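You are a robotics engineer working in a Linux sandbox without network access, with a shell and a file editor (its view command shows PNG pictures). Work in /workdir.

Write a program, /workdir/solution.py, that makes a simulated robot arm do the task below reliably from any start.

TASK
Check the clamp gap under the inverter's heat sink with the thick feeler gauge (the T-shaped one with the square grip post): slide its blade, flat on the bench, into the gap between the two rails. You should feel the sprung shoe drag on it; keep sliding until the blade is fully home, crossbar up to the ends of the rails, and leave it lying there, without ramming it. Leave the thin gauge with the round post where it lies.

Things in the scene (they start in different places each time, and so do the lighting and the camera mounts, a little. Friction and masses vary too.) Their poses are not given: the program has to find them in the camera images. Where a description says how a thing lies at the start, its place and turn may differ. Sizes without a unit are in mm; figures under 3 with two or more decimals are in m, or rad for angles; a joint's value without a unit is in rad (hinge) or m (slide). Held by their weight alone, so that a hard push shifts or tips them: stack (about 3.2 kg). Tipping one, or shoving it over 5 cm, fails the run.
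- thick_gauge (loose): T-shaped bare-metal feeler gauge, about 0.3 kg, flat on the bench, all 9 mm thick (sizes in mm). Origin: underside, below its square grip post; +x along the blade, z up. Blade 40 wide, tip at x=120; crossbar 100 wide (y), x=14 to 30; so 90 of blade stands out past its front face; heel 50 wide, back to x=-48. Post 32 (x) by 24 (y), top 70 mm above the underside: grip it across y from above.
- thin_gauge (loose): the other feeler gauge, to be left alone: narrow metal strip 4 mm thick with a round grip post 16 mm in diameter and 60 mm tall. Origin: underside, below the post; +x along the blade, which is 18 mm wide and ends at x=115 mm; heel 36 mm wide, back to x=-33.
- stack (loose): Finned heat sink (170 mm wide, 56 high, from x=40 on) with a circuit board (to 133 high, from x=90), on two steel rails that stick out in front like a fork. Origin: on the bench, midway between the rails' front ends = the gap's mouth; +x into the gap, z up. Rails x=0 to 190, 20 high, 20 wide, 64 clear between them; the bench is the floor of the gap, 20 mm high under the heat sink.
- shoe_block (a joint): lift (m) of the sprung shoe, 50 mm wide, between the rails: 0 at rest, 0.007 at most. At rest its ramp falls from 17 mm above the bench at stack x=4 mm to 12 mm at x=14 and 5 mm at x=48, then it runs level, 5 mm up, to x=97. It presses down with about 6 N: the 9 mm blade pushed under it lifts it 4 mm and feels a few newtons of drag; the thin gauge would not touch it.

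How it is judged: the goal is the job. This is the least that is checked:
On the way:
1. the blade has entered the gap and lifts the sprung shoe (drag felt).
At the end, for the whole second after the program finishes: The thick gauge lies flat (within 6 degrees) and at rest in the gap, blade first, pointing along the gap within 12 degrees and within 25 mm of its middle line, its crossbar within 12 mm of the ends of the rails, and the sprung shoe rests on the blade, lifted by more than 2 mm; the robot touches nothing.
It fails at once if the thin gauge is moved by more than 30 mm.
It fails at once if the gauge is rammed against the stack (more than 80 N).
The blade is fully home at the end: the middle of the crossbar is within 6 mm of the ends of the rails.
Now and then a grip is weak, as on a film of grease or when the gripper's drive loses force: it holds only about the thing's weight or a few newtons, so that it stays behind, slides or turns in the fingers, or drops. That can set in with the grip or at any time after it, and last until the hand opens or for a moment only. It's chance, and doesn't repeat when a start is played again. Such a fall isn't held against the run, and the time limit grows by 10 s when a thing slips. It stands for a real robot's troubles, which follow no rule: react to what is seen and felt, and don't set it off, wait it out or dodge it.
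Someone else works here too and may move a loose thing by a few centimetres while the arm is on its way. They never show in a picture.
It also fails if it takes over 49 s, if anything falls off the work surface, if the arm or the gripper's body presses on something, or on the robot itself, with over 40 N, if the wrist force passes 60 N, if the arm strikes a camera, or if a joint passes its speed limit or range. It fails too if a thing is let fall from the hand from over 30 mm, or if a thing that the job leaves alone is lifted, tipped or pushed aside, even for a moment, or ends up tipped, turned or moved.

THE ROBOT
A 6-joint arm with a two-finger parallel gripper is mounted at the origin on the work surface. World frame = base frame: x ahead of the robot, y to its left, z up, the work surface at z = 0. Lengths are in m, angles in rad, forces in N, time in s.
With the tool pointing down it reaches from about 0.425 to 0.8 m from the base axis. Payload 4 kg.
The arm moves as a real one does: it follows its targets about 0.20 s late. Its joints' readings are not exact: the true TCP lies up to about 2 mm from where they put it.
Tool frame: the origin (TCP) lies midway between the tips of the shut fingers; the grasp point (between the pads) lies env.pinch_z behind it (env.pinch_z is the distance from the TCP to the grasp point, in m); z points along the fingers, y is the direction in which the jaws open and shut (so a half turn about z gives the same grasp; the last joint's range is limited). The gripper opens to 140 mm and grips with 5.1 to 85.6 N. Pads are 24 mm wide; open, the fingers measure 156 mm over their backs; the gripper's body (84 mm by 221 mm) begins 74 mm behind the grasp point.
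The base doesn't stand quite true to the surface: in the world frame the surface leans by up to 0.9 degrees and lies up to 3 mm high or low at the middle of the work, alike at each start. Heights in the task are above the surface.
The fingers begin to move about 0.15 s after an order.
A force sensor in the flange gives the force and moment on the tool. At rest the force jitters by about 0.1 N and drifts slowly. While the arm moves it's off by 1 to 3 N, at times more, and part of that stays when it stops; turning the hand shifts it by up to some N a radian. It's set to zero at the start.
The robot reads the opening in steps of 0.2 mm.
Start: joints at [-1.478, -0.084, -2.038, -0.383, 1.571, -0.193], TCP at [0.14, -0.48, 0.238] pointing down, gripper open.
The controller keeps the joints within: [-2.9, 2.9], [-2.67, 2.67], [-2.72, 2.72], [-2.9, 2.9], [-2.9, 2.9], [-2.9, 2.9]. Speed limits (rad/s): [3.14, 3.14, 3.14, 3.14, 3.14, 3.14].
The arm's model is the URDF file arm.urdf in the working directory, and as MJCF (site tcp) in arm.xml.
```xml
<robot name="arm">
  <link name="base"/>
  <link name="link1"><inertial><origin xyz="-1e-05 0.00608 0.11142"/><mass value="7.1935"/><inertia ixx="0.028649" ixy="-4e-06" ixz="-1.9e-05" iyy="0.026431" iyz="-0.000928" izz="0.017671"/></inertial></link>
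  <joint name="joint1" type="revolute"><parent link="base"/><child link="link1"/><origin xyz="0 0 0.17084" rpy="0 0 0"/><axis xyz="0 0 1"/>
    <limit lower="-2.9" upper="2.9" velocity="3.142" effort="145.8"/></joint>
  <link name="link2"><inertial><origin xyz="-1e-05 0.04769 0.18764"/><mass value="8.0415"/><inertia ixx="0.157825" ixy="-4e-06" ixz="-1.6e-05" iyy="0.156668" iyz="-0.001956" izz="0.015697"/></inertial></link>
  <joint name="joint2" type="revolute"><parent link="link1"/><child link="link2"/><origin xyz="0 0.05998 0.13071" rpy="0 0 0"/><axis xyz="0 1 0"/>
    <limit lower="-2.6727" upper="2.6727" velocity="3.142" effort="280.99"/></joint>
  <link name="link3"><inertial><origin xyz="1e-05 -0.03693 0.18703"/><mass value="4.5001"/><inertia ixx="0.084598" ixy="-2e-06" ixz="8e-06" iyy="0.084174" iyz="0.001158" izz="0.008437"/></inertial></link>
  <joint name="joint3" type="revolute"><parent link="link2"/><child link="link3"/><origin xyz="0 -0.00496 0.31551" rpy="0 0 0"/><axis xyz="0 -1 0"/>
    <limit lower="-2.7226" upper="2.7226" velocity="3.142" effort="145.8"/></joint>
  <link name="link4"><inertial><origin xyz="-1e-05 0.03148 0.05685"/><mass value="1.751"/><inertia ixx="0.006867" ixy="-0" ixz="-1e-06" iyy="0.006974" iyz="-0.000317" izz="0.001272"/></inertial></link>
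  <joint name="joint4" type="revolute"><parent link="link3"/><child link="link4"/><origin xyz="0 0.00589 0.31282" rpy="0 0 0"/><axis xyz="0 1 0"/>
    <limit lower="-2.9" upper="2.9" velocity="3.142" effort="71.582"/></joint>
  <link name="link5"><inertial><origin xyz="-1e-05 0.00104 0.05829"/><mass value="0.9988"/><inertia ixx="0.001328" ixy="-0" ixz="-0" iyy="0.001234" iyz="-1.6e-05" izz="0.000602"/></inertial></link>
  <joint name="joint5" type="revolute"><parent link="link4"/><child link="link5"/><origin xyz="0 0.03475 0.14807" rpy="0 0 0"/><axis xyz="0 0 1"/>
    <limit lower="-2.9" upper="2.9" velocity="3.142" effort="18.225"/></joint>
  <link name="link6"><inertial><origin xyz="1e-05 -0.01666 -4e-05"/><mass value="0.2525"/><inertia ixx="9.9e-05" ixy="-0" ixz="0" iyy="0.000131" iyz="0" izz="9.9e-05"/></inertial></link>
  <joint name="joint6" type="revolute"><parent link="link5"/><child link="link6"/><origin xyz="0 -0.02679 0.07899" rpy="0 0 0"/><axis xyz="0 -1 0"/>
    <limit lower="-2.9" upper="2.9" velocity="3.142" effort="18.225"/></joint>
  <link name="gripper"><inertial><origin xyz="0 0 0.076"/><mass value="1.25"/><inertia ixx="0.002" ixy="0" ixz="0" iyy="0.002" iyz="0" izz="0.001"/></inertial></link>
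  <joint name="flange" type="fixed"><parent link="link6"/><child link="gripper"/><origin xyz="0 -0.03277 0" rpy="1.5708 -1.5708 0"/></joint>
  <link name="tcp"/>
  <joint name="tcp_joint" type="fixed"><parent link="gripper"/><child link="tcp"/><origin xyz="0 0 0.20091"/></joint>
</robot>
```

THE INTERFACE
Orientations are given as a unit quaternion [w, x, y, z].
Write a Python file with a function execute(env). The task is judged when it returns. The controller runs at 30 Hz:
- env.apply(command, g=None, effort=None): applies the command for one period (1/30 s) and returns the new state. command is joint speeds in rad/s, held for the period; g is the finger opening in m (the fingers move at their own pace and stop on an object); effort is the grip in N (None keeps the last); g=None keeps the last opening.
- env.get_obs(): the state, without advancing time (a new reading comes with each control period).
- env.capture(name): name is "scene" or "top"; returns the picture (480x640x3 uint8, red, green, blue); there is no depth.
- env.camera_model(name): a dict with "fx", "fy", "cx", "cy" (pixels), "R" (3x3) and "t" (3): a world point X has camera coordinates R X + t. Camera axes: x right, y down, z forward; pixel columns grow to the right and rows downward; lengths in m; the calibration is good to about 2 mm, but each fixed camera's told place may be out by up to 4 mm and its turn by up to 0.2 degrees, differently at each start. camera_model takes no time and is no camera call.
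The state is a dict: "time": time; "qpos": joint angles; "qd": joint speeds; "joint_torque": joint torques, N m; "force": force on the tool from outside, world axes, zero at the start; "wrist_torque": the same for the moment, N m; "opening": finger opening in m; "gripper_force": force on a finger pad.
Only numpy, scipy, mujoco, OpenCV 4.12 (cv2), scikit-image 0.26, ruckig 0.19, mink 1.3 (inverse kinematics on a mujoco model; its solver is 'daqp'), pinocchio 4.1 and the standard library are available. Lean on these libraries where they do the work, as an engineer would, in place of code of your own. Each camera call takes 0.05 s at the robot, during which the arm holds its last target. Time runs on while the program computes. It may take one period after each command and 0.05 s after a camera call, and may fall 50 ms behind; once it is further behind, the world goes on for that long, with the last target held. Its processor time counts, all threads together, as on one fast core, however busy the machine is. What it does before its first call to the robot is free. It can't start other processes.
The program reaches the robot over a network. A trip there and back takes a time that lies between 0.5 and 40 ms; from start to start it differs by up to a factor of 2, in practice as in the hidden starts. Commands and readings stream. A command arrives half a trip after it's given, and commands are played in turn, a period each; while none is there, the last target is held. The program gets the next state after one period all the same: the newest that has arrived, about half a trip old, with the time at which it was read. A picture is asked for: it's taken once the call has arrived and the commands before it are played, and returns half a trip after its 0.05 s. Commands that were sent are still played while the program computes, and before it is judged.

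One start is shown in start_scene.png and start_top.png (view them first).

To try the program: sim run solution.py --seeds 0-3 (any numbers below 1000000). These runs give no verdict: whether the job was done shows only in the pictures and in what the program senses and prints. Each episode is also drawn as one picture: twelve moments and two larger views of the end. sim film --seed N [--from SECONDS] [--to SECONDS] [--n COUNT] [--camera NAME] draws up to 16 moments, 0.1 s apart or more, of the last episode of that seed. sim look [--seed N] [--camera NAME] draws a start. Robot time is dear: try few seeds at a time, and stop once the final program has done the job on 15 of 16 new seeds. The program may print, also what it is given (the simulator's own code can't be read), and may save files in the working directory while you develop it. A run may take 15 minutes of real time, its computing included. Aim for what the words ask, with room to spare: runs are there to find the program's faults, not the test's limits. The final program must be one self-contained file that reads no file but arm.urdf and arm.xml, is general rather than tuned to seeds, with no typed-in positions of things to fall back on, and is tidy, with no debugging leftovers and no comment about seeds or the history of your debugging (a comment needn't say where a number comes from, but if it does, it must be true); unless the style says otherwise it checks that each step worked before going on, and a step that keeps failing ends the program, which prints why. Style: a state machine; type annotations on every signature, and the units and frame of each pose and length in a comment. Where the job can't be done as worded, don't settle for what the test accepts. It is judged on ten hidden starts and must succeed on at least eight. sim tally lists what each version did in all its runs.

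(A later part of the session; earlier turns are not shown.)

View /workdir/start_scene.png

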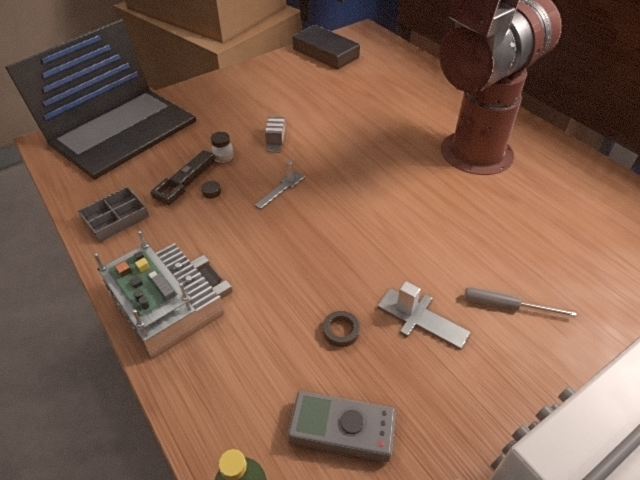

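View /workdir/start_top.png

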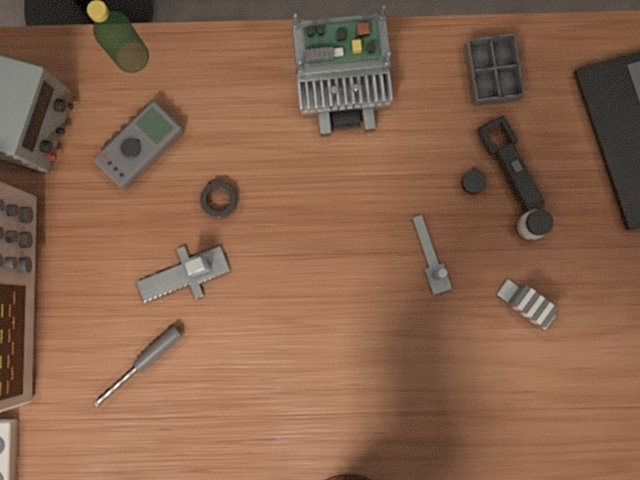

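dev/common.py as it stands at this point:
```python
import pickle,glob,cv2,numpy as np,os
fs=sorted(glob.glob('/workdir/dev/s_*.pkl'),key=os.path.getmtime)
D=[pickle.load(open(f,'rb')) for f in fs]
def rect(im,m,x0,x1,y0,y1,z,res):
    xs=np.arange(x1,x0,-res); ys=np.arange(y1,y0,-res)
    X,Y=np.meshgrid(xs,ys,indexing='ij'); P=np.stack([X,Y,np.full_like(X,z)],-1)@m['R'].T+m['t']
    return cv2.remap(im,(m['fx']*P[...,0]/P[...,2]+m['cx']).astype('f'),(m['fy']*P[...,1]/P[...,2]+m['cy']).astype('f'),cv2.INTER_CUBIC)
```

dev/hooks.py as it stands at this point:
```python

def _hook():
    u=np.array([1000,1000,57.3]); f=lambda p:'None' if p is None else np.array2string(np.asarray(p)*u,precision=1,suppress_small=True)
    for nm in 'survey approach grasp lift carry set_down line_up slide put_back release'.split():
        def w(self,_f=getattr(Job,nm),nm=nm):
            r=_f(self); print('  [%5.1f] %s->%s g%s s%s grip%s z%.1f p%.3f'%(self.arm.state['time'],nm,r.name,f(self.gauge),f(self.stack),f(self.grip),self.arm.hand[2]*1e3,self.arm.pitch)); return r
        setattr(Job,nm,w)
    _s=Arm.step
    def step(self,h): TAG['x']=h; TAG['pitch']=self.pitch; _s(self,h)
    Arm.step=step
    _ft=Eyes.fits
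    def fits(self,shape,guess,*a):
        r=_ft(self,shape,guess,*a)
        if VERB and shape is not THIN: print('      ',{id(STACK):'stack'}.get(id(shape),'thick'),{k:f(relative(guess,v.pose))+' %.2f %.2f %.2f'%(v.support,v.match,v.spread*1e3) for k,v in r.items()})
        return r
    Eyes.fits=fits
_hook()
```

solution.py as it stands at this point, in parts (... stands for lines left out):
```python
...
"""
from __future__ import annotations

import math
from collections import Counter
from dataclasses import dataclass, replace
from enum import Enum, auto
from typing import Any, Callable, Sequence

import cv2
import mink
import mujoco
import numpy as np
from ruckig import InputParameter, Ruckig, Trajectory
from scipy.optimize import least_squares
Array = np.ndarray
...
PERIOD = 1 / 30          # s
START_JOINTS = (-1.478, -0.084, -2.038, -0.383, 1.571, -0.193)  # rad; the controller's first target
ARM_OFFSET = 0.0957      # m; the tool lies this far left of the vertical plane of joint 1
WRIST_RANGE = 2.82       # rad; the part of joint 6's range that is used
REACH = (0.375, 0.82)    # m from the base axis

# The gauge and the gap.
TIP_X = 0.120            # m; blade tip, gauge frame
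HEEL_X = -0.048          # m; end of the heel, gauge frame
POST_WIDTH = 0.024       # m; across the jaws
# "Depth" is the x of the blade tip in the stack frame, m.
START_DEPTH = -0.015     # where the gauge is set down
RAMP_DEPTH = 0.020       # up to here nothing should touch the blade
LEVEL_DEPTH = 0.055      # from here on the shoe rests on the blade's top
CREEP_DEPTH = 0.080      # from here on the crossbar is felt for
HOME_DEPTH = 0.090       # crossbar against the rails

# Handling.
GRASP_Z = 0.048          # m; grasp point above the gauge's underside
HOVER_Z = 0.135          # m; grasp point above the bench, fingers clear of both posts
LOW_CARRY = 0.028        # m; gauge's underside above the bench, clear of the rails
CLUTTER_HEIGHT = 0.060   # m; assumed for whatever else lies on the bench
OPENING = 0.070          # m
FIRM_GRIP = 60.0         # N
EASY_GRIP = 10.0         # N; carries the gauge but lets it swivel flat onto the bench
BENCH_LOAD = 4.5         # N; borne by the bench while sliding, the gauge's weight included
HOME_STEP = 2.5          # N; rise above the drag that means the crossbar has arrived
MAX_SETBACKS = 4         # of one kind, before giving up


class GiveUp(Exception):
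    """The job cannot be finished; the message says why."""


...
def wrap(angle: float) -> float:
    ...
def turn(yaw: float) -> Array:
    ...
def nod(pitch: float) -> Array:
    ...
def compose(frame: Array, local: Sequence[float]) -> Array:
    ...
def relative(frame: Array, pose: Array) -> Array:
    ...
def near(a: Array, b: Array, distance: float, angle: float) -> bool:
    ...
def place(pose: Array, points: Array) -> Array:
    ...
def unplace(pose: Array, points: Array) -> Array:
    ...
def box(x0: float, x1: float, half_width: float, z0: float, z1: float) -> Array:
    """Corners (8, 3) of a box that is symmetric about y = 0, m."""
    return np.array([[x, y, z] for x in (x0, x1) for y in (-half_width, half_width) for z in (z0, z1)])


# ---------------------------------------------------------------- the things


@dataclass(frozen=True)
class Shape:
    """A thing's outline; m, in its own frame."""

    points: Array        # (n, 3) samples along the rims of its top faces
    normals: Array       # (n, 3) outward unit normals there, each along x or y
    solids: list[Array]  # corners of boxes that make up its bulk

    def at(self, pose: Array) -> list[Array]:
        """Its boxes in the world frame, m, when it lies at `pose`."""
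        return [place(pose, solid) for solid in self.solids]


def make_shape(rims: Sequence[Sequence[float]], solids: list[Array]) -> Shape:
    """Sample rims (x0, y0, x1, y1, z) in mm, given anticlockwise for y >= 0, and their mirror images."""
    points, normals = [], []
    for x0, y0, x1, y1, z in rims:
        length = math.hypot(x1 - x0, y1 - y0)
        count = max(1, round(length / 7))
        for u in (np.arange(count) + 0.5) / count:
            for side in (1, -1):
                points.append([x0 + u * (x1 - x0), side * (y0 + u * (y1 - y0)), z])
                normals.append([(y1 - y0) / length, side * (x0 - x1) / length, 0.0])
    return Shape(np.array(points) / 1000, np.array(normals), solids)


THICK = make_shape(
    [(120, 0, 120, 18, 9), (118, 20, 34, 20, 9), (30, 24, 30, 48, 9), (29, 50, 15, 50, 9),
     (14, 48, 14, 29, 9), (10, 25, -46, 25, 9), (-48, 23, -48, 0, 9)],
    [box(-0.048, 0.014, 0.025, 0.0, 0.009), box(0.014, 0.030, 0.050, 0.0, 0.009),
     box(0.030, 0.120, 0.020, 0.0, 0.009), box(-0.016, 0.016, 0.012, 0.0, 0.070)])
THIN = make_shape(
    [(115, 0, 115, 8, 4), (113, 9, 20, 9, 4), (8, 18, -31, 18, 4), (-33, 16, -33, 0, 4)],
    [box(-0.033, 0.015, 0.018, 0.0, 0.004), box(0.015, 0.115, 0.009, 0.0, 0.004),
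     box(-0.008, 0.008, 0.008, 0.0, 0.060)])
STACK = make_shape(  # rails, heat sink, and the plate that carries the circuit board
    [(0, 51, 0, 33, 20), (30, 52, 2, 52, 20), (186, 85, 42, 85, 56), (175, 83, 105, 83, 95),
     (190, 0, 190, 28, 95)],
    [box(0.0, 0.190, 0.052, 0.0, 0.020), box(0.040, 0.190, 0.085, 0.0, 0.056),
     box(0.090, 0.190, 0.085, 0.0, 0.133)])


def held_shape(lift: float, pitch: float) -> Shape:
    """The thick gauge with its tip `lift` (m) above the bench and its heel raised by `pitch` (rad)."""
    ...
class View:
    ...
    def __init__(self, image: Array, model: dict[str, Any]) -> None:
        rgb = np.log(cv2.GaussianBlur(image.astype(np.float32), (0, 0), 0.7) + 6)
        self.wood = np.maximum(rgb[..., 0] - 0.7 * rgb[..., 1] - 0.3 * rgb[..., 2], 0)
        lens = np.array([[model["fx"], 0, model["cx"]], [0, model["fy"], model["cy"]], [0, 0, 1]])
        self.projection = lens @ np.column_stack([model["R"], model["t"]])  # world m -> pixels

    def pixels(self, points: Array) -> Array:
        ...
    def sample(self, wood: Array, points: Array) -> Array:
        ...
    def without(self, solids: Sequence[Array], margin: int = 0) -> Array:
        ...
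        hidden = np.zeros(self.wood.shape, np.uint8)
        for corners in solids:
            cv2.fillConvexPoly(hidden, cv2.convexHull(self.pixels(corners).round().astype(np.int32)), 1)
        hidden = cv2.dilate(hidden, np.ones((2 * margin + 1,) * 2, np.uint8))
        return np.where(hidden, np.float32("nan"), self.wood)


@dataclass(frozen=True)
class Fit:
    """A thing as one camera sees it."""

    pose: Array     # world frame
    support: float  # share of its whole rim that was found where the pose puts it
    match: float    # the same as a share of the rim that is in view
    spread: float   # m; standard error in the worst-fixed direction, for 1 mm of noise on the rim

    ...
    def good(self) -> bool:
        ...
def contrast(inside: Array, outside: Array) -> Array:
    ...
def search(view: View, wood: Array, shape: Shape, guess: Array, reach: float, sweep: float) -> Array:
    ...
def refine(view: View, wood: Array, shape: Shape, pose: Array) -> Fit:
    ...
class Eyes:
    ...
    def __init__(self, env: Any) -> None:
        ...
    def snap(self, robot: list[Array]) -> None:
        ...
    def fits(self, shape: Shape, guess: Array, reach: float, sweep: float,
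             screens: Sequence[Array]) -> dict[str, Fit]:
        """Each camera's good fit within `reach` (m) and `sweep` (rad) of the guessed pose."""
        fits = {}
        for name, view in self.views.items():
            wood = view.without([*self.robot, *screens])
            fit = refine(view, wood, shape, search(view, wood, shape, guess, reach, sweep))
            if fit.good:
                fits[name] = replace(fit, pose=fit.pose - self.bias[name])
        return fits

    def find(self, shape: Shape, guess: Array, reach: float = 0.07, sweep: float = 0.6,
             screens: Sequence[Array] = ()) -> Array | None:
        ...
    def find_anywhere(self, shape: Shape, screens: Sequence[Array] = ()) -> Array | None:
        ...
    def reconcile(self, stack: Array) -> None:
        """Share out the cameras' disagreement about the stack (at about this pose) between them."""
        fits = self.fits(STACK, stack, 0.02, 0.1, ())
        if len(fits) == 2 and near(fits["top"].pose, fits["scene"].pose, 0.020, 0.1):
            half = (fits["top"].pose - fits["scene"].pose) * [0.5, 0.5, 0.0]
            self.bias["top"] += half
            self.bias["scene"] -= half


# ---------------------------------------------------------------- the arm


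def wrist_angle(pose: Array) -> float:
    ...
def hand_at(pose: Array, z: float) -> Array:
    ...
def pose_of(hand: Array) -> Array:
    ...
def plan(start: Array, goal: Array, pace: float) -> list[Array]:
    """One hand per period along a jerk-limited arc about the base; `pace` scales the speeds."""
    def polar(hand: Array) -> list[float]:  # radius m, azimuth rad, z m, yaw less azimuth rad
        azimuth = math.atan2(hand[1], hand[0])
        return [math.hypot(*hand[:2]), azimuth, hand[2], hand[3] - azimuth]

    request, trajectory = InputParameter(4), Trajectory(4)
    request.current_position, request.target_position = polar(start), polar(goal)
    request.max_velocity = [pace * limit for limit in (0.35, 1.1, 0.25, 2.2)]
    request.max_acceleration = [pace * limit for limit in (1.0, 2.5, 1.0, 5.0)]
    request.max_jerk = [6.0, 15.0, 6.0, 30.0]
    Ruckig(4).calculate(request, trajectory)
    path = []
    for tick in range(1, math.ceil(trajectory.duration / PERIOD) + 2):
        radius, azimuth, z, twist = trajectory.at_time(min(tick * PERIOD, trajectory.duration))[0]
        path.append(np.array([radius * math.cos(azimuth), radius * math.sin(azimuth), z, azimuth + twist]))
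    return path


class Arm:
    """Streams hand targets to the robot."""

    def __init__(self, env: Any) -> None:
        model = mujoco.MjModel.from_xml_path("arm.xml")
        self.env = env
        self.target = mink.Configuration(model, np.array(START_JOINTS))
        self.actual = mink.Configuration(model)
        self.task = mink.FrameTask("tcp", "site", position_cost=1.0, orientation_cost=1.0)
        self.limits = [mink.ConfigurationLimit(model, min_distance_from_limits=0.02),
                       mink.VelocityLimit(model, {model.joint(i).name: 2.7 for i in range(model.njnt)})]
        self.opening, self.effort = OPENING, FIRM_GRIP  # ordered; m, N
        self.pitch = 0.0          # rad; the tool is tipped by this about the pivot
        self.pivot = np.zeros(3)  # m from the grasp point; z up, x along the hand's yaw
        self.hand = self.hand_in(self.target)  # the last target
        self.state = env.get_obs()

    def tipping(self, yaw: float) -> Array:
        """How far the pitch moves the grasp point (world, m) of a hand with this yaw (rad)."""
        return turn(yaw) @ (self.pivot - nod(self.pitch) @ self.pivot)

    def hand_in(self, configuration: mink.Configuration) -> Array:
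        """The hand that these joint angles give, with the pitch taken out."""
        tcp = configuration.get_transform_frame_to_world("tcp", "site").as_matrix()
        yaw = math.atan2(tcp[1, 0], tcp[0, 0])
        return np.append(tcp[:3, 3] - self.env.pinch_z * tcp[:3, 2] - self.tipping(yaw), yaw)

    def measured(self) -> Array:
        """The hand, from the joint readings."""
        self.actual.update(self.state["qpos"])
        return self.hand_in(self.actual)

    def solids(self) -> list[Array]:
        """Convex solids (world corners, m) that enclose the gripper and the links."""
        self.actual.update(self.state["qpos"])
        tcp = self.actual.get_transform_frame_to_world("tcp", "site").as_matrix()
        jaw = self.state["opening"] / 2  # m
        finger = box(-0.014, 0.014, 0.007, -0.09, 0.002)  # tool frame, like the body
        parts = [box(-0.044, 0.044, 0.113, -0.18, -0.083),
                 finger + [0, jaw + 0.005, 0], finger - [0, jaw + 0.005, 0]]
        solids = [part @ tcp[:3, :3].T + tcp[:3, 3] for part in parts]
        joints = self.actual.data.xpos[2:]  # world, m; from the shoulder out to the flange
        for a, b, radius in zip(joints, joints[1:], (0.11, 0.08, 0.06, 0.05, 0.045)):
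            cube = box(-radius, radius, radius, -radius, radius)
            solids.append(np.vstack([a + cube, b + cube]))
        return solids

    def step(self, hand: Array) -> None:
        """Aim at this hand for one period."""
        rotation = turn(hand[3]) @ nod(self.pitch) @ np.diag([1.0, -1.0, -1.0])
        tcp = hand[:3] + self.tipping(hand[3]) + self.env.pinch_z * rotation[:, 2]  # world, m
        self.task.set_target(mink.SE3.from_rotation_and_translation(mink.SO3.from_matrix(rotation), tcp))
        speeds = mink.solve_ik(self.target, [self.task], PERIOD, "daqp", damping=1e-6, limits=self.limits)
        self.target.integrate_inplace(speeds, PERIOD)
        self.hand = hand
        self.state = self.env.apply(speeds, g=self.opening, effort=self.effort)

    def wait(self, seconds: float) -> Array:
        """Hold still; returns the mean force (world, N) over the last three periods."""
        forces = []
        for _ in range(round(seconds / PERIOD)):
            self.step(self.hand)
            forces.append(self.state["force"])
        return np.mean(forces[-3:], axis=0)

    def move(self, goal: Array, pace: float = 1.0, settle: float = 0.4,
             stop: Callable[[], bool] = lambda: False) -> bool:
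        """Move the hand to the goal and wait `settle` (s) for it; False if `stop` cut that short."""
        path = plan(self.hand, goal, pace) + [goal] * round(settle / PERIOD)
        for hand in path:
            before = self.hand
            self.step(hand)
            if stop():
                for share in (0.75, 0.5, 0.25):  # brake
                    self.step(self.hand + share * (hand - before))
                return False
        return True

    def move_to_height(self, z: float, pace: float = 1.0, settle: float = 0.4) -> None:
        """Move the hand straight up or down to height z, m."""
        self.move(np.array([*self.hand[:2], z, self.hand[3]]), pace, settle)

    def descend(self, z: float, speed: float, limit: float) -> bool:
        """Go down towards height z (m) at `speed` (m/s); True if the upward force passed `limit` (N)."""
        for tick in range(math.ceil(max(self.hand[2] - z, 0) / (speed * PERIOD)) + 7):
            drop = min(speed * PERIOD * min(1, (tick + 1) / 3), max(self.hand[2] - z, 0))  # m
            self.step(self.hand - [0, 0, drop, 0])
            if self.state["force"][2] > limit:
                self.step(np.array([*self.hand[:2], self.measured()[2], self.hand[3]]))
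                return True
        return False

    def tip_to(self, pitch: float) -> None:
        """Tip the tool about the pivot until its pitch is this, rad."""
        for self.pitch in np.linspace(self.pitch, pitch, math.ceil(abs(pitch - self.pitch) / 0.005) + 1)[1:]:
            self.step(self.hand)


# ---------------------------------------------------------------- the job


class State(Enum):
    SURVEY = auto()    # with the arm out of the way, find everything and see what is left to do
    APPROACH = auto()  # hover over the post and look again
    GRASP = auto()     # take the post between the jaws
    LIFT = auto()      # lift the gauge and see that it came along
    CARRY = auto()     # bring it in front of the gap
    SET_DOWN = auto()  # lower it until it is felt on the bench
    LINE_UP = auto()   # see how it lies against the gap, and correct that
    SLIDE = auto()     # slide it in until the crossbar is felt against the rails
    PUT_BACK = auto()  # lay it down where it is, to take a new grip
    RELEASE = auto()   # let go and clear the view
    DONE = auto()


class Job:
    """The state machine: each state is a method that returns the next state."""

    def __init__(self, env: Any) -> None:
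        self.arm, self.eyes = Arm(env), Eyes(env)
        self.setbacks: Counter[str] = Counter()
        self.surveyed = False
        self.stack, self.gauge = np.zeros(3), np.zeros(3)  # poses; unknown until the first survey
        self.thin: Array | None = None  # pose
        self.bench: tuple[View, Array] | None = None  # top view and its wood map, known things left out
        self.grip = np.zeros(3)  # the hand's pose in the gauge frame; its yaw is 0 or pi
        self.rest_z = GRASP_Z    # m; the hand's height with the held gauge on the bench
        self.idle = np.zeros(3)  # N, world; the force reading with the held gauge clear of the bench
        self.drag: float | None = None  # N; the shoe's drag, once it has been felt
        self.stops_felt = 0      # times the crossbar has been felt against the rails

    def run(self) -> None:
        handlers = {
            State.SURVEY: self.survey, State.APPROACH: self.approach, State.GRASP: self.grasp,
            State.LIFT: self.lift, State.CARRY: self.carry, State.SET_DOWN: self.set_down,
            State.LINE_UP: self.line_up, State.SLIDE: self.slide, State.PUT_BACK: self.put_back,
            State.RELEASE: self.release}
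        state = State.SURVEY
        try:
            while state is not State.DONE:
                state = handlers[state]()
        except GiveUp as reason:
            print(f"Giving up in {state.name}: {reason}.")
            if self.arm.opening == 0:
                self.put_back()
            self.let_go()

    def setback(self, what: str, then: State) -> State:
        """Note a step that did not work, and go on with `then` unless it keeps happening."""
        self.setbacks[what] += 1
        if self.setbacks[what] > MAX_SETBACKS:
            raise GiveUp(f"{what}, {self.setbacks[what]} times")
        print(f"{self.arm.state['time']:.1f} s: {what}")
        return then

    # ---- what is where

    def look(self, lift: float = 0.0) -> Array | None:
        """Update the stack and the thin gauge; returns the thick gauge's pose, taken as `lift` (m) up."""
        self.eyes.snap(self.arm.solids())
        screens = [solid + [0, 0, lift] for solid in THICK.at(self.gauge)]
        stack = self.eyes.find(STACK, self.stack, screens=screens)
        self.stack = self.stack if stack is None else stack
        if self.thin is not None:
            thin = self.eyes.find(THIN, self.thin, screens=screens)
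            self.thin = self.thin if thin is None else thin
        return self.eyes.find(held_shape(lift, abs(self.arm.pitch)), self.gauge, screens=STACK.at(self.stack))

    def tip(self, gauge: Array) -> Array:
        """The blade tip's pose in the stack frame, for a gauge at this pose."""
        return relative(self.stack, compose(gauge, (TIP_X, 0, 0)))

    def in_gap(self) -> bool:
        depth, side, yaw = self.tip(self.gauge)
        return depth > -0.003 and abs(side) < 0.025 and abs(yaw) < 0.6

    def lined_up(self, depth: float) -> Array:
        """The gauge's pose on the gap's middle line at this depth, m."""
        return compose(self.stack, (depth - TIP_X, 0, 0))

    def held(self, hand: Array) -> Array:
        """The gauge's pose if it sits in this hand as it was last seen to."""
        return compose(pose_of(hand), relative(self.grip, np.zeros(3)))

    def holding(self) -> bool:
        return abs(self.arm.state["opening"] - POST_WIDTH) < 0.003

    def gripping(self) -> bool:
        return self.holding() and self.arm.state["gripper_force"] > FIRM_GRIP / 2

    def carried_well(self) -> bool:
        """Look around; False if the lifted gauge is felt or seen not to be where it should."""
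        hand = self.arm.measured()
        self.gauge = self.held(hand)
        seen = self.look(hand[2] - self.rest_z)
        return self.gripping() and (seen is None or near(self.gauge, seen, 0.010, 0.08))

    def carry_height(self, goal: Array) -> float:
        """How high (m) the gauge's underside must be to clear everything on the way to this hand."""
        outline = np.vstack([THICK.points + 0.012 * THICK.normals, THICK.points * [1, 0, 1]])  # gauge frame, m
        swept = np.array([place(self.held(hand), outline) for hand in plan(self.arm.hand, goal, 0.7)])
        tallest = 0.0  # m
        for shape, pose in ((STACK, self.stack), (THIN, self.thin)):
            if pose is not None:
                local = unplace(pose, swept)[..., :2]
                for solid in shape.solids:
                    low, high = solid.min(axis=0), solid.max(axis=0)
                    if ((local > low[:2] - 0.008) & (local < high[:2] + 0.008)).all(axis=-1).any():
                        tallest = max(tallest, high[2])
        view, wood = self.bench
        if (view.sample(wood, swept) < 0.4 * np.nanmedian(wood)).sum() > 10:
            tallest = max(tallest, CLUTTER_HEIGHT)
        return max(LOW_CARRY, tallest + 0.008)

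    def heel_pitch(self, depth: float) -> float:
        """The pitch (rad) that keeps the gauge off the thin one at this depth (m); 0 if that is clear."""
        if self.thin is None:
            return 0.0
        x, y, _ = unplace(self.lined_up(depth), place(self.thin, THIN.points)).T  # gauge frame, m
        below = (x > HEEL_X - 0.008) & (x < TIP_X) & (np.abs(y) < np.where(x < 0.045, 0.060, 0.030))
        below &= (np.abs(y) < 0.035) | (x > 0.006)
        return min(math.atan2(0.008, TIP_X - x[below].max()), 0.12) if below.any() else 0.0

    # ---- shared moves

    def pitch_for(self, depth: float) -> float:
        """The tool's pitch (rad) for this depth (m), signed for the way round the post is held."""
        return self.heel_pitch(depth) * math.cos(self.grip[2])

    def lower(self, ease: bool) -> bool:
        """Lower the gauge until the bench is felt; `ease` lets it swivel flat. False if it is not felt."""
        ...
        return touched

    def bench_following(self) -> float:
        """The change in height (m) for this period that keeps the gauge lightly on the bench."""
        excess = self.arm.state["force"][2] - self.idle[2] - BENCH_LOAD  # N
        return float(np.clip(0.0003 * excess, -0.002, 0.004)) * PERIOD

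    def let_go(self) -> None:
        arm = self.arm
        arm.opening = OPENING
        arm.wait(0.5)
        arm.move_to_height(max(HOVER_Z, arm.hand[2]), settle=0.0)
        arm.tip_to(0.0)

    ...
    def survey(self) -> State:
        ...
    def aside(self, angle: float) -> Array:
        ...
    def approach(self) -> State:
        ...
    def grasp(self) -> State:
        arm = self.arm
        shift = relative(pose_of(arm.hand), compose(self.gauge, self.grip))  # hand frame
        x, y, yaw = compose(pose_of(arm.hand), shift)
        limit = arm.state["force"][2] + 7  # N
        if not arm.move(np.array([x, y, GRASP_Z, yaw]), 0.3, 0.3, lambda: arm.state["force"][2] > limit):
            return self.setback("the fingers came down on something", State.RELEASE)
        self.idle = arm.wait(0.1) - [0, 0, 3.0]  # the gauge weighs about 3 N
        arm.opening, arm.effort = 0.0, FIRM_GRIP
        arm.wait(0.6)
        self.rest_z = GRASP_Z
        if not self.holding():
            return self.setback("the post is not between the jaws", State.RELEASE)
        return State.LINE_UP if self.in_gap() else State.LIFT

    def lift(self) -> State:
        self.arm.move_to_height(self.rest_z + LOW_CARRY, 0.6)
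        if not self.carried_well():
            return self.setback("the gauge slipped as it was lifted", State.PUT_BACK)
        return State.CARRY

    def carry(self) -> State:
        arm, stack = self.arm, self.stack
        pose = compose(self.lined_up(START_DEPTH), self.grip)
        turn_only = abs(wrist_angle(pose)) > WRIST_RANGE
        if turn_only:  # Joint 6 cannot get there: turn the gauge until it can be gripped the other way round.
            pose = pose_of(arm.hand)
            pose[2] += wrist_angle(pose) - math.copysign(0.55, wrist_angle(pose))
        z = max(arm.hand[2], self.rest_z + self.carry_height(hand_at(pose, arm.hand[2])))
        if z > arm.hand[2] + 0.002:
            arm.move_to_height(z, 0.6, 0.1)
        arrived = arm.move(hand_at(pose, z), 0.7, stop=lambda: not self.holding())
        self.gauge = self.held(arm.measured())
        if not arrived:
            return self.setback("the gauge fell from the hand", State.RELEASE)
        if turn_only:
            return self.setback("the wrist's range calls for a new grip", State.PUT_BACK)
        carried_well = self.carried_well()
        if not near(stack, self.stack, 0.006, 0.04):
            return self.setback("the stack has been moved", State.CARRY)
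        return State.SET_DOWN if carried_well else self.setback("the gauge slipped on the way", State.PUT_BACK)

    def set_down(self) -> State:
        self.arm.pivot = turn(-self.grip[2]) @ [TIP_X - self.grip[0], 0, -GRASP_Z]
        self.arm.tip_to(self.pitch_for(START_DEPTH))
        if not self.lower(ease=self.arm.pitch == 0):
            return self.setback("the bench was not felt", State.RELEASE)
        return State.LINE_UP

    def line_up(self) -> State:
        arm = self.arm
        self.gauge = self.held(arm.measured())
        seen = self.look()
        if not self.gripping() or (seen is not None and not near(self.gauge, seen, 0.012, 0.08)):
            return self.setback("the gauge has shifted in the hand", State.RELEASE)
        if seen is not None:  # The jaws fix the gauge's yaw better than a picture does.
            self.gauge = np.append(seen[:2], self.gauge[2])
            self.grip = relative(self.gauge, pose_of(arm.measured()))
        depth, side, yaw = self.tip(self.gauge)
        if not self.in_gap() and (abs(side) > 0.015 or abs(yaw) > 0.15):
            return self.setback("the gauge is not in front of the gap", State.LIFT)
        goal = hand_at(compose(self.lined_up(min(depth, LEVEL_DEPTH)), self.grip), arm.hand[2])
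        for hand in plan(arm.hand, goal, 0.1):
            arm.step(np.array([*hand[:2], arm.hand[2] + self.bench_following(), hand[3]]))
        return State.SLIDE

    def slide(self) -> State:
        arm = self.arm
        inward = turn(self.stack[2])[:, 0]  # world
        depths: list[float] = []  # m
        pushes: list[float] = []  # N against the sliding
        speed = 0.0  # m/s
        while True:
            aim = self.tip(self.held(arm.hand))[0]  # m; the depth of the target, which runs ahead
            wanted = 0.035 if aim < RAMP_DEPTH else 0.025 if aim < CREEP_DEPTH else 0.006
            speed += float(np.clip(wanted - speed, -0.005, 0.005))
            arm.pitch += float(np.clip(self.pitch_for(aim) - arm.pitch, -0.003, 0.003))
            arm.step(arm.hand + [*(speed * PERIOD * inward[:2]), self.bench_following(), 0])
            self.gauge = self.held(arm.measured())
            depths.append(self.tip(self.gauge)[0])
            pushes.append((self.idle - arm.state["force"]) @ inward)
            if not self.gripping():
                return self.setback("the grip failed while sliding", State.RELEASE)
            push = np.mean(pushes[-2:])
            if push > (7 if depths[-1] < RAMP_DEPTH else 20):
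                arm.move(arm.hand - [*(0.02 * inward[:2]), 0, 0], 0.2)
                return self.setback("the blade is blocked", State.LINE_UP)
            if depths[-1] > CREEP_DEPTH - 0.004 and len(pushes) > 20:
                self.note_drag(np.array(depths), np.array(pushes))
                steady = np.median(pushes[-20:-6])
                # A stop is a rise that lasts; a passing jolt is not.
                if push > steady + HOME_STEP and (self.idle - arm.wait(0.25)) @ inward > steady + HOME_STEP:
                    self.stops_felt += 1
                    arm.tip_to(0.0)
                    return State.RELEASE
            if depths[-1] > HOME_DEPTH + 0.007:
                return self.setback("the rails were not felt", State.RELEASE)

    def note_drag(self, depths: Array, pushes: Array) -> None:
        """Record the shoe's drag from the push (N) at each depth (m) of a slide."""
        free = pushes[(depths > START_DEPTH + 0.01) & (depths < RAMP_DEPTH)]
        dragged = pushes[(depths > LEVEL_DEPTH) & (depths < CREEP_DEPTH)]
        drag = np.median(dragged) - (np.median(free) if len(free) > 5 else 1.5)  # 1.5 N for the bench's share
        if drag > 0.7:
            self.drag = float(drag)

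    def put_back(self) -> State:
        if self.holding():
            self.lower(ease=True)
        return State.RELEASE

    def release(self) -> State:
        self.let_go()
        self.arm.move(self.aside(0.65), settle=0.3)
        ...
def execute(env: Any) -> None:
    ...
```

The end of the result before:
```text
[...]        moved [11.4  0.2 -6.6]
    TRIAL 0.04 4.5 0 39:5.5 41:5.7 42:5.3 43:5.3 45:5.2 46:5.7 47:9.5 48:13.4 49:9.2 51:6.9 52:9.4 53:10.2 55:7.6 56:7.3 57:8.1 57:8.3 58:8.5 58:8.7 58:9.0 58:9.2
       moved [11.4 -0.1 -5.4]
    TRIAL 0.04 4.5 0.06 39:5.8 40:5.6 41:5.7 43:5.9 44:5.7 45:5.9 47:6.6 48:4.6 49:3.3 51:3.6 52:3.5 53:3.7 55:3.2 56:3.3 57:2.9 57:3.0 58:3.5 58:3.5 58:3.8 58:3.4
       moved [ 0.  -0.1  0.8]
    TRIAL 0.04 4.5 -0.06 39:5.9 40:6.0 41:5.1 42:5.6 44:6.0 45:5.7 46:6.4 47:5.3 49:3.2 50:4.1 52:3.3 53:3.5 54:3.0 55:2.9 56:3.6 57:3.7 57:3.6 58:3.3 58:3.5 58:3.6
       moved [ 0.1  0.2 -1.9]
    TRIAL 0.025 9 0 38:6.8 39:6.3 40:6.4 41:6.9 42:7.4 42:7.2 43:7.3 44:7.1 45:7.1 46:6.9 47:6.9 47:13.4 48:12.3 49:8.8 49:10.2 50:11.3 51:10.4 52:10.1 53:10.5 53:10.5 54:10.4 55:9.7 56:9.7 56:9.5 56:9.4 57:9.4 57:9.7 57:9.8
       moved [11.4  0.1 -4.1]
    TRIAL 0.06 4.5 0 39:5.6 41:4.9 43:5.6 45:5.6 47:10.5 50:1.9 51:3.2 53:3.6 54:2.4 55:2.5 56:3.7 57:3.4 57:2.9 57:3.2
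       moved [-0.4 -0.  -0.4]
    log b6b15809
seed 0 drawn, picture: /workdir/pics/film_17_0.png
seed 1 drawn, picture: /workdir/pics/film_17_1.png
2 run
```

```bash
cd /workdir; python - <<'E'
s=open('solution.py').read()
def rep(a,b):
    global s
    assert s.count(a)==1,(s.count(a),a); s=s.replace(a,b)
def between(a,b,new):
    global s
    i=s.index(a); j=s.index(b,i); s=s[:i]+new+s[j:]

between('START_DEPTH =','# Handling','''START_DEPTH = -0.015     # where the gauge is set down
RAMP_DEPTH = 0.020       # up to here nothing should touch the blade
LEVEL_DEPTH = 0.054      # from here on the tip is surely under the level part of the shoe
CHECK_DEPTH = 0.062      # where the blade pauses to be looked at and straightened
CREEP_DEPTH = 0.081      # from here on the crossbar is felt for
HOME_DEPTH = 0.090       # crossbar against the rails
# A square tip catches where the shoe's ramp meets its level part, and the stack then slides away
# at under 10 N. With one corner of the tip leading, the blade passes smoothly.
SKEW = 0.07              # rad

''')
rep("OPENING = 0.070 ","OPENING = 0.090 ")
rep("HOME_STEP = 2.5          # N; rise above the drag that means the crossbar has arrived\nMAX_SETBACKS = 4 ","STOP_RISE = 2.5          # N; a lasting rise of the push by this much means the gauge has met a stop\nMAX_SETBACKS = 3 ")
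rep('''    solids: list[Array]  # corners of boxes that make up its bulk
''','''    shows: Array         # (n,) whether each sample shows ALWAYS, only as a NEAR rim or only as a FAR one
    solids: list[Array]  # corners of boxes that make up its bulk

    def seen_from(self, camera: Array) -> Shape:
        """Only the rims that show against the bench from this place (own frame, m)."""
        side = np.where(((camera - self.points) * self.normals).sum(axis=1) > 0, NEAR, FAR)
        keep = (self.shows == ALWAYS) | (self.shows == side)
        return Shape(self.points[keep], self.normals[keep], self.shows[keep], self.solids)
''')
rep('''

@dataclass(frozen=True)
class Shape:''','''
ALWAYS, NEAR, FAR = range(3)


@dataclass(frozen=True)
class Shape:''')
between('def make_shape','THICK = ','''def make_shape(rims: dict[int, list[tuple[float, ...]]], solids: list[Array]) -> Shape:
    """Sample rims (x0, y0, x1, y1, z) in mm, given anticlockwise for y >= 0, and their mirror images."""
    points, normals, shows = [], [], []
    for when, group in rims.items():
        for x0, y0, x1, y1, z in group:
            length = math.hypot(x1 - x0, y1 - y0)
            count = round(length / 6)
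            for u, side in product((np.arange(count) + 0.5) / count, (1, -1)):
                points.append([x0 + u * (x1 - x0), side * (y0 + u * (y1 - y0)), z])
                normals.append([(y1 - y0) / length, side * (x0 - x1) / length, 0.0])
                shows.append(when)
    return Shape(np.array(points) / 1000, np.array(normals), np.array(shows), solids)


''')
rep("from typing","from itertools import product\nfrom typing")
rep('''    [(120, 0, 120, 18, 9), (118, 20, 34, 20, 9), (30, 24, 30, 48, 9), (29, 50, 15, 50, 9),
     (14, 48, 14, 29, 9), (10, 25, -46, 25, 9), (-48, 23, -48, 0, 9)],''','''    {ALWAYS: [(120, 0, 120, 18, 9), (118, 20, 34, 20, 9), (30, 24, 30, 48, 9), (29, 50, 15, 50, 9),
              (14, 48, 14, 29, 9), (10, 25, -46, 25, 9), (-48, 23, -48, 0, 9)]},''')
rep("    [(115, 0, 115, 8, 4), (113, 9, 20, 9, 4), (8, 18, -31, 18, 4), (-33, 16, -33, 0, 4)],","    {ALWAYS: [(115, 0, 115, 8, 4), (113, 9, 20, 9, 4), (8, 18, -31, 18, 4), (-33, 16, -33, 0, 4)]},")
rep('''STACK = make_shape(  # rails, heat sink, and the plate that carries the circuit board
    [(0, 51, 0, 33, 20), (30, 52, 2, 52, 20), (186, 85, 42, 85, 56), (175, 83, 105, 83, 95),
     (190, 0, 190, 28, 95)],''','''STACK = make_shape(  # rails at z = 20, heat sink's base at 31 and fins at 56, board's carrier plate at 95
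    {ALWAYS: [(0, 51, 0, 33, 20), (28, 52, 2, 52, 20), (88, 85, 42, 85, 56)],
     NEAR: [(40, 83, 40, 57, 31), (186, 85, 92, 85, 56)],
     FAR: [(40, 84, 40, 60, 56), (175, 83, 105, 83, 95), (190, 0, 190, 18, 95)]},''')
rep('''  # world m -> pixels
''','''  # world m -> pixels
        self.position = -np.asarray(model["R"]).T @ model["t"]  # world, m
''')
rep('''            fit = refine(view, wood, shape, search(view, wood, shape, guess, reach, sweep))
''','''            rims = shape.seen_from(unplace(guess, view.position))
            fit = refine(view, wood, rims, search(view, wood, rims, guess, reach, sweep))
''')
rep('''    LINE_UP = auto()   # see how it lies against the gap, and correct that
    SLIDE = auto()     # slide it in until the crossbar is felt against the rails
''','''    LINE_UP = auto()   # see how it lies against the gap
    ENTER = auto()     # slide the blade, a little askew, up the shoe's ramp
    GO_HOME = auto()   # straighten it and slide on until the crossbar is felt against the rails
''')
rep('''State.LINE_UP: self.line_up, State.SLIDE: self.slide, State.PUT_BACK: self.put_back,
            State.RELEASE: self.release}''','''State.LINE_UP: self.line_up, State.ENTER: self.enter, State.GO_HOME: self.go_home,
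            State.PUT_BACK: self.put_back, State.RELEASE: self.release}''')
rep('''        self.drag: float''','''        self.skew = SKEW         # rad; the blade's yaw in the stack frame as it enters
        self.entries = 0         # times the blade has been slid up the ramp
        self.bench_drag = 0.0    # N; the push that slides the gauge before it meets the shoe
        self.drag: float''')
between('    def lined_up','    def held','''    def lined_up(self, depth: float, skew: float = 0.0) -> Array:
        """The gauge's pose with its tip on the gap's middle line at this depth (m), turned by `skew` (rad)."""
        return compose(compose(self.stack, (depth, 0, skew)), (-TIP_X, 0, 0))

''')
rep('''    def carried_well(self) -> bool:
        """Look around; False if the lifted gauge is felt or seen not to be where it should."""''','''    def carried_well(self, tolerance: float) -> bool:
        """Look around; False if the lifted gauge is felt to slip or seen over `tolerance` (m) out of place."""''')
rep("seen, 0.010, 0.08))","seen, tolerance, 0.08))")
rep("if not self.carried_well():","if not self.carried_well(0.012):")
rep("carried_well = self.carried_well()","carried_well = self.carried_well(0.018)")
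between('    def heel_pitch','    # ---- shared','''    def pitch_for(self, gauge: Array) -> float:
        """The tool's pitch (rad) that keeps a gauge at this pose off the thin one; 0 if that is clear."""
        if self.thin is None:
            return 0.0
        x, y, _ = unplace(gauge, place(self.thin, THIN.points)).T  # gauge frame, m
        below = (x > HEEL_X - 0.008) & (x < TIP_X) & (np.abs(y) < np.where((x > 0.006) & (x < 0.045), 0.060, 0.035))
        if not below.any():
            return 0.0
        return min(math.atan2(0.008, TIP_X - x[below].max()), 0.12) * math.cos(self.grip[2])

''')
between('    def pitch_for(self, depth','    def lower','')
rep('''    def let_go(''','''    def glide(self, pose: Array) -> None:
        """Take the hand one period further, to this pose, with the gauge kept on the bench."""
        arm = self.arm
        arm.pitch += float(np.clip(self.pitch_for(compose(pose, relative(self.grip, np.zeros(3)))) - arm.pitch,
                                   -0.003, 0.003))
        arm.step(np.array([*pose[:2], arm.hand[2] + self.bench_following(), pose[2]]))
        self.gauge = self.held(arm.measured())

    def shift_to(self, gauge: Array) -> None:
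        """Slide the held gauge a short way to this pose."""
        goal = hand_at(compose(gauge, self.grip), self.arm.hand[2])
        for hand in plan(self.arm.hand, goal, 0.15):
            self.glide(pose_of(hand))

    def push(self) -> float:
        """The force (N) with which the gauge is being pushed into the gap."""
        return float((self.idle - self.arm.state["force"]) @ turn(self.stack[2])[:, 0])

    def slide(self, speed_at: Callable[[float], float]) -> Iterator[tuple[Array, Array]]:
        """Slide inwards at `speed_at(the target's depth in m)` m/s for as long as the grip holds.

        After each period, yields the depths (m) and pushes (N) so far.
        """
        depths, pushes, speed = [], [], 0.0
        while self.gripping():
            speed += float(np.clip(speed_at(self.tip(self.held(self.arm.hand))[0]) - speed, -0.01, 0.006))
            self.glide(pose_of(self.arm.hand) + speed * PERIOD * turn(self.stack[2])[:, 0])
            depths.append(self.tip(self.gauge)[0])
            pushes.append(self.push())
            yield np.array(depths), np.array(pushes)

    def let_go(''')
rep("Callable, Sequence","Callable, Iterator, Sequence")
between('        limit = arm.state["force"][2] + 7','        self.idle = arm.wait(0.1) - ','''        limit = arm.state["force"][2] + 7  # N
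        # The fingertips pass the top of the post slowly, in case it is no longer where it was seen.
        arm.move(np.array([x, y, 0.089, yaw]), 0.5, settle=0.0)
        if arm.descend(0.074, 0.025, limit) or arm.descend(GRASP_Z, 0.06, limit):
            return self.setback("the fingers came down on something", State.RELEASE)
''')
rep("self.lined_up(START_DEPTH), self.grip","self.lined_up(START_DEPTH, self.skew), self.grip")
rep("self.pitch_for(START_DEPTH)","self.pitch_for(self.gauge)")
between('    def line_up','    def put_back','''    def line_up(self) -> State:
        hand = self.arm.measured()
        self.gauge = self.held(hand)
        seen = self.look()
        if not self.gripping() or (seen is not None and not near(self.gauge, seen, 0.018, 0.08)):
            return self.setback("the gauge has shifted in the hand", State.RELEASE)
        if seen is not None:
            # The jaws centre and square the post, so what is seen across them is the cameras' error.
            along, across, _ = relative(self.gauge, seen)
            error = turn(self.gauge[2]) @ [0, across, 0]  # world, m
            self.eyes.shift(error)
            self.stack, self.thin = self.stack - error, None if self.thin is None else self.thin - error
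            self.grip[0] -= along
            self.gauge = self.held(hand)
        depth, side, yaw = self.tip(self.gauge)
        if not self.in_gap() and (abs(side) > 0.015 or abs(yaw) > 0.2):
            return self.setback("the gauge is not in front of the gap", State.LIFT)
        if depth > LEVEL_DEPTH:
            return State.GO_HOME
        return self.setback("the blade is not under the shoe", State.ENTER) if self.entries else State.ENTER

    def enter(self) -> State:
        self.entries += 1
        self.shift_to(self.lined_up(min(self.tip(self.gauge)[0], RAMP_DEPTH - 0.005), self.skew))
        for depths, pushes in self.slide(lambda depth: 0.04 if depth < CHECK_DEPTH - 0.002 else 0.0):
            free, ramp = pushes[depths < RAMP_DEPTH], pushes[(depths > 0.033) & (depths < 0.043)]
            self.bench_drag = float(np.median(free)) if len(free) else self.bench_drag
            push = pushes[-4:].min()
            blocked = depths[-1] < RAMP_DEPTH and push > 6
            caught = depths[-1] > 0.043 and len(ramp) > 0 and push > np.median(ramp) + STOP_RISE - 0.5
            if blocked or caught or push > 15:
                self.skew = -self.skew
                self.glide(pose_of(self.arm.hand))
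                self.shift_to(compose(self.gauge, (-0.012, 0, 0)))
                self.arm.wait(0.3)
                return State.LINE_UP
            if depths[-1] > CHECK_DEPTH - 0.002:
                self.arm.wait(0.2)
                return State.LINE_UP
        return self.setback("the grip failed while sliding", State.RELEASE)

    def go_home(self) -> State:
        self.shift_to(self.lined_up(CHECK_DEPTH))
        for depths, pushes in self.slide(lambda depth: 0.02 if depth < CREEP_DEPTH else 0.006):
            if len(pushes) < 18:
                continue
            steady = np.median(pushes[-20:-6])  # N
            if steady - self.bench_drag > 0.7 and depths[-1] < CREEP_DEPTH:
                self.drag = steady - self.bench_drag
            if pushes[-2:].mean() > steady + STOP_RISE:
                self.arm.wait(0.2)
                if self.push() > steady + STOP_RISE:  # A stop lasts; a jolt does not.
                    self.stops_felt += 1
                    self.arm.tip_to(0.0)
                    return State.RELEASE
            if depths[-1] > HOME_DEPTH + 0.007:
                return self.setback("the rails were not felt", State.RELEASE)
        return self.setback("the grip failed while sliding", State.RELEASE)

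''')
rep('''            self.bias["scene"] -= half
''','''            self.bias["scene"] -= half

    def shift(self, error: Array) -> None:
        """Take out an error (pose seen minus true pose; world) that both cameras have."""
        for bias in self.bias.values():
            bias += error
''')
open('solution.py','w').write(s)
E
sed -i 's/line_up slide put_back/line_up enter go_home put_back/' dev/hooks.py
cat > dev/t3.py <<'E'
import sys; sys.path.insert(0,'/workdir')
from common import *; from solution import *
np.set_printoptions(precision=1,suppress=True); u=np.array([1000,1000,57.3])
def resid(V,wood,sh,pose):
    pts,n=place(pose,sh.points),sh.normals@turn(pose[2]).T; off=.0005*np.arange(-16,17)
    pr=np.nan_to_num(V.sample(wood,pts[:,None]+off[:,None]*n[:,None])); sl=pr[:,8:]-pr[:,:-8]; w=np.maximum(sl-.6*sl.max(1,keepdims=True),0)+1e-9
    g=1000*w@off[4:-4]/w.sum(1); g[contrast(pr[:,:4].mean(1),pr[:,-4:].mean(1))<.2]=np.nan; return g
R={}
for k,d in enumerate(D):
    V={n:View(d[n][0],d[n+'_m']) for n in ('top','scene')}
    p=search(V['top'],V['top'].wood,STACK,np.array([.5,0,0]),.48,np.pi); F={}
    for n,v in V.items():
        sh=STACK.seen_from(unplace(p,v.position)); f=F[n]=refine(v,v.wood,sh,search(v,v.wood,sh,p,.02,.1))
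        for pt,nn,g in zip(sh.points,sh.normals,resid(v,v.wood,sh,f.pose)): R.setdefault((n,round(pt[2]*1e3),tuple(nn[:2].tolist()),bool(pt[0]>.09)),[]).append(g)
        w2=v.without(THICK.at(compose(f.pose,(-.03,0,0)))); F[n+'m']=refine(v,w2,sh,search(v,w2,sh,p,.07,.6))
    print(k,F['top'].pose*u,(F['scene'].pose-F['top'].pose)*u,'masked',*[(F[n+'m'].pose-F[n].pose)*u for n in V],['%.2f %.2f'%(f.support,f.spread*1e3) for f in F.values()])
for k in sorted(R): g=np.array(R[k]); print(k,'found %.2f med %.1f sd %.1f'%(np.isfinite(g).mean(),np.nanmedian(g),np.nanstd(g)))
E
python dev/t3.py 2>&1 | grep -v Warn
```

```text
0 [655.2  15.1  12.8] [ 5.3 -1.4  0. ] masked [-0.4 -0.   0. ] [ 0.5 -0.1  0.1] ['0.85 0.35', '0.79 0.36', '0.91 0.37', '0.82 0.46']
1 [638.7 -56.6 -13.7] [-8.2 -4.9 -0.2] masked [-1.4  0.3 -0. ] [ 1.2  2.  -0.8] ['0.71 0.39', '0.54 0.40', '0.69 0.50', '0.68 0.49']
2 [ 647.3 -102.6  -12. ] [-5.1  7.5  0. ] masked [-0.6 -2.7  0.9] [-0.8 -2.2  0.9] ['0.68 0.42', '0.65 0.43', '0.78 0.39', '0.64 0.50']
3 [711.6 -54.    2. ] [2.7 1.8 0.5] masked [-0.6 -0.1  0.1] [-0.2 -1.1  0.4] ['0.69 0.41', '0.62 0.43', '0.85 0.38', '0.67 0.48']
4 [621.5  -0.   -6.4] [ 2.1 -1.5  0.8] masked [-1.   0.2 -0. ] [ 0.2 -0.   0. ] ['0.97 0.35', '0.90 0.35', '0.77 0.44', '0.70 0.51']
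5 [696.5  46.6  -0.6] [ 3.6  1.9 -0.3] masked [-1.5  0.2 -0.1] [ 0.5  0.  -0.1] ['0.94 0.37', '0.91 0.35', '0.79 0.40', '0.70 0.49']
6 [659.4 -15.6  -3.4] [5.2 0.1 0.1] masked [-1.2  0.  -0. ] [-0.   0.2  0. ] ['0.94 0.35', '0.69 0.37', '0.77 0.44', '0.68 0.51']
7 [672.7 144.9  -7.9] [ 0.9  1.9 -0.1] masked [ 0.1 -0.   0. ] [ 0.1 -0.1 -0. ] ['0.75 0.43', '0.67 0.44', '0.93 0.35', '0.85 0.37']
8 [691.5  31.3   8.1] [-5.8  2.2  0.4] masked [-0.5 -0.1 -0. ] [ 0.4 -0.   0. ] ['0.75 0.37', '0.66 0.39', '0.80 0.42', '0.73 0.49']
9 [709.6  20.1   8.1] [2.9 0.9 0.5] masked [-0.4  0.  -0. ] [ 0.7  0.6 -0.1] ['0.65 0.41', '0.53 0.43', '0.76 0.44', '0.68 0.51']
10 [685.7 -57.1  -9.9] [ 2.9  2.4 -0.3] masked [-1.2  0.2  0. ] [ 0.   0.1 -0. ] ['1.00 0.34', '0.90 0.35', '0.69 0.46', '0.62 0.50']
11 [ 527.4 -110.8  -13.8] [ 2.6 -2.1 -0. ] masked [ 0.3  0.1 -0.1] [-2.5 -4.   1.7] ['0.72 0.41', '0.65 0.43', '0.68 0.50', '0.64 0.59']
('scene', 20, (-1.0, 0.0), False) found 1.00 med 0.1 sd 0.5
('scene', 20, (0.0, -1.0), False) found 1.00 med 0.8 sd 1.0
('scene', 20, (0.0, 1.0), False) found 1.00 med 2.2 sd 1.0
('scene', 56, (-1.0, 0.0), False) found 0.58 med -0.4 sd 0.9
('scene', 56, (0.0, -1.0), False) found 0.97 med 2.3 sd 1.2
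('scene', 56, (0.0, 1.0), False) found 1.00 med 2.5 sd 0.9
('scene', 56, (0.0, 1.0), True) found 1.00 med -0.5 sd 0.5
('scene', 95, (0.0, -1.0), True) found 0.96 med -1.4 sd 1.3
('scene', 95, (1.0, 0.0), True) found 1.00 med 0.1 sd 0.5
('top', 20, (-1.0, 0.0), False) found 1.00 med -0.2 sd 0.3
('top', 20, (0.0, -1.0), False) found 1.00 med 1.3 sd 1.2
('top', 20, (0.0, 1.0), False) found 1.00 med 0.5 sd 0.7
('top', 31, (-1.0, 0.0), False) found 1.00 med 1.3 sd 0.9
('top', 56, (0.0, -1.0), False) found 0.95 med 1.6 sd 1.0
('top', 56, (0.0, -1.0), True) found 1.00 med 0.4 sd 1.3
('top', 56, (0.0, 1.0), False) found 1.00 med 1.3 sd 0.7
('top', 56, (0.0, 1.0), True) found 1.00 med 0.5 sd 0.4
('top', 95, (0.0, -1.0), True) found 1.00 med 1.1 sd 1.0
('top', 95, (0.0, 1.0), True) found 1.00 med 0.9 sd 1.2
('top', 95, (1.0, 0.0), True) found 1.00 med 0.9 sd 1.6
```

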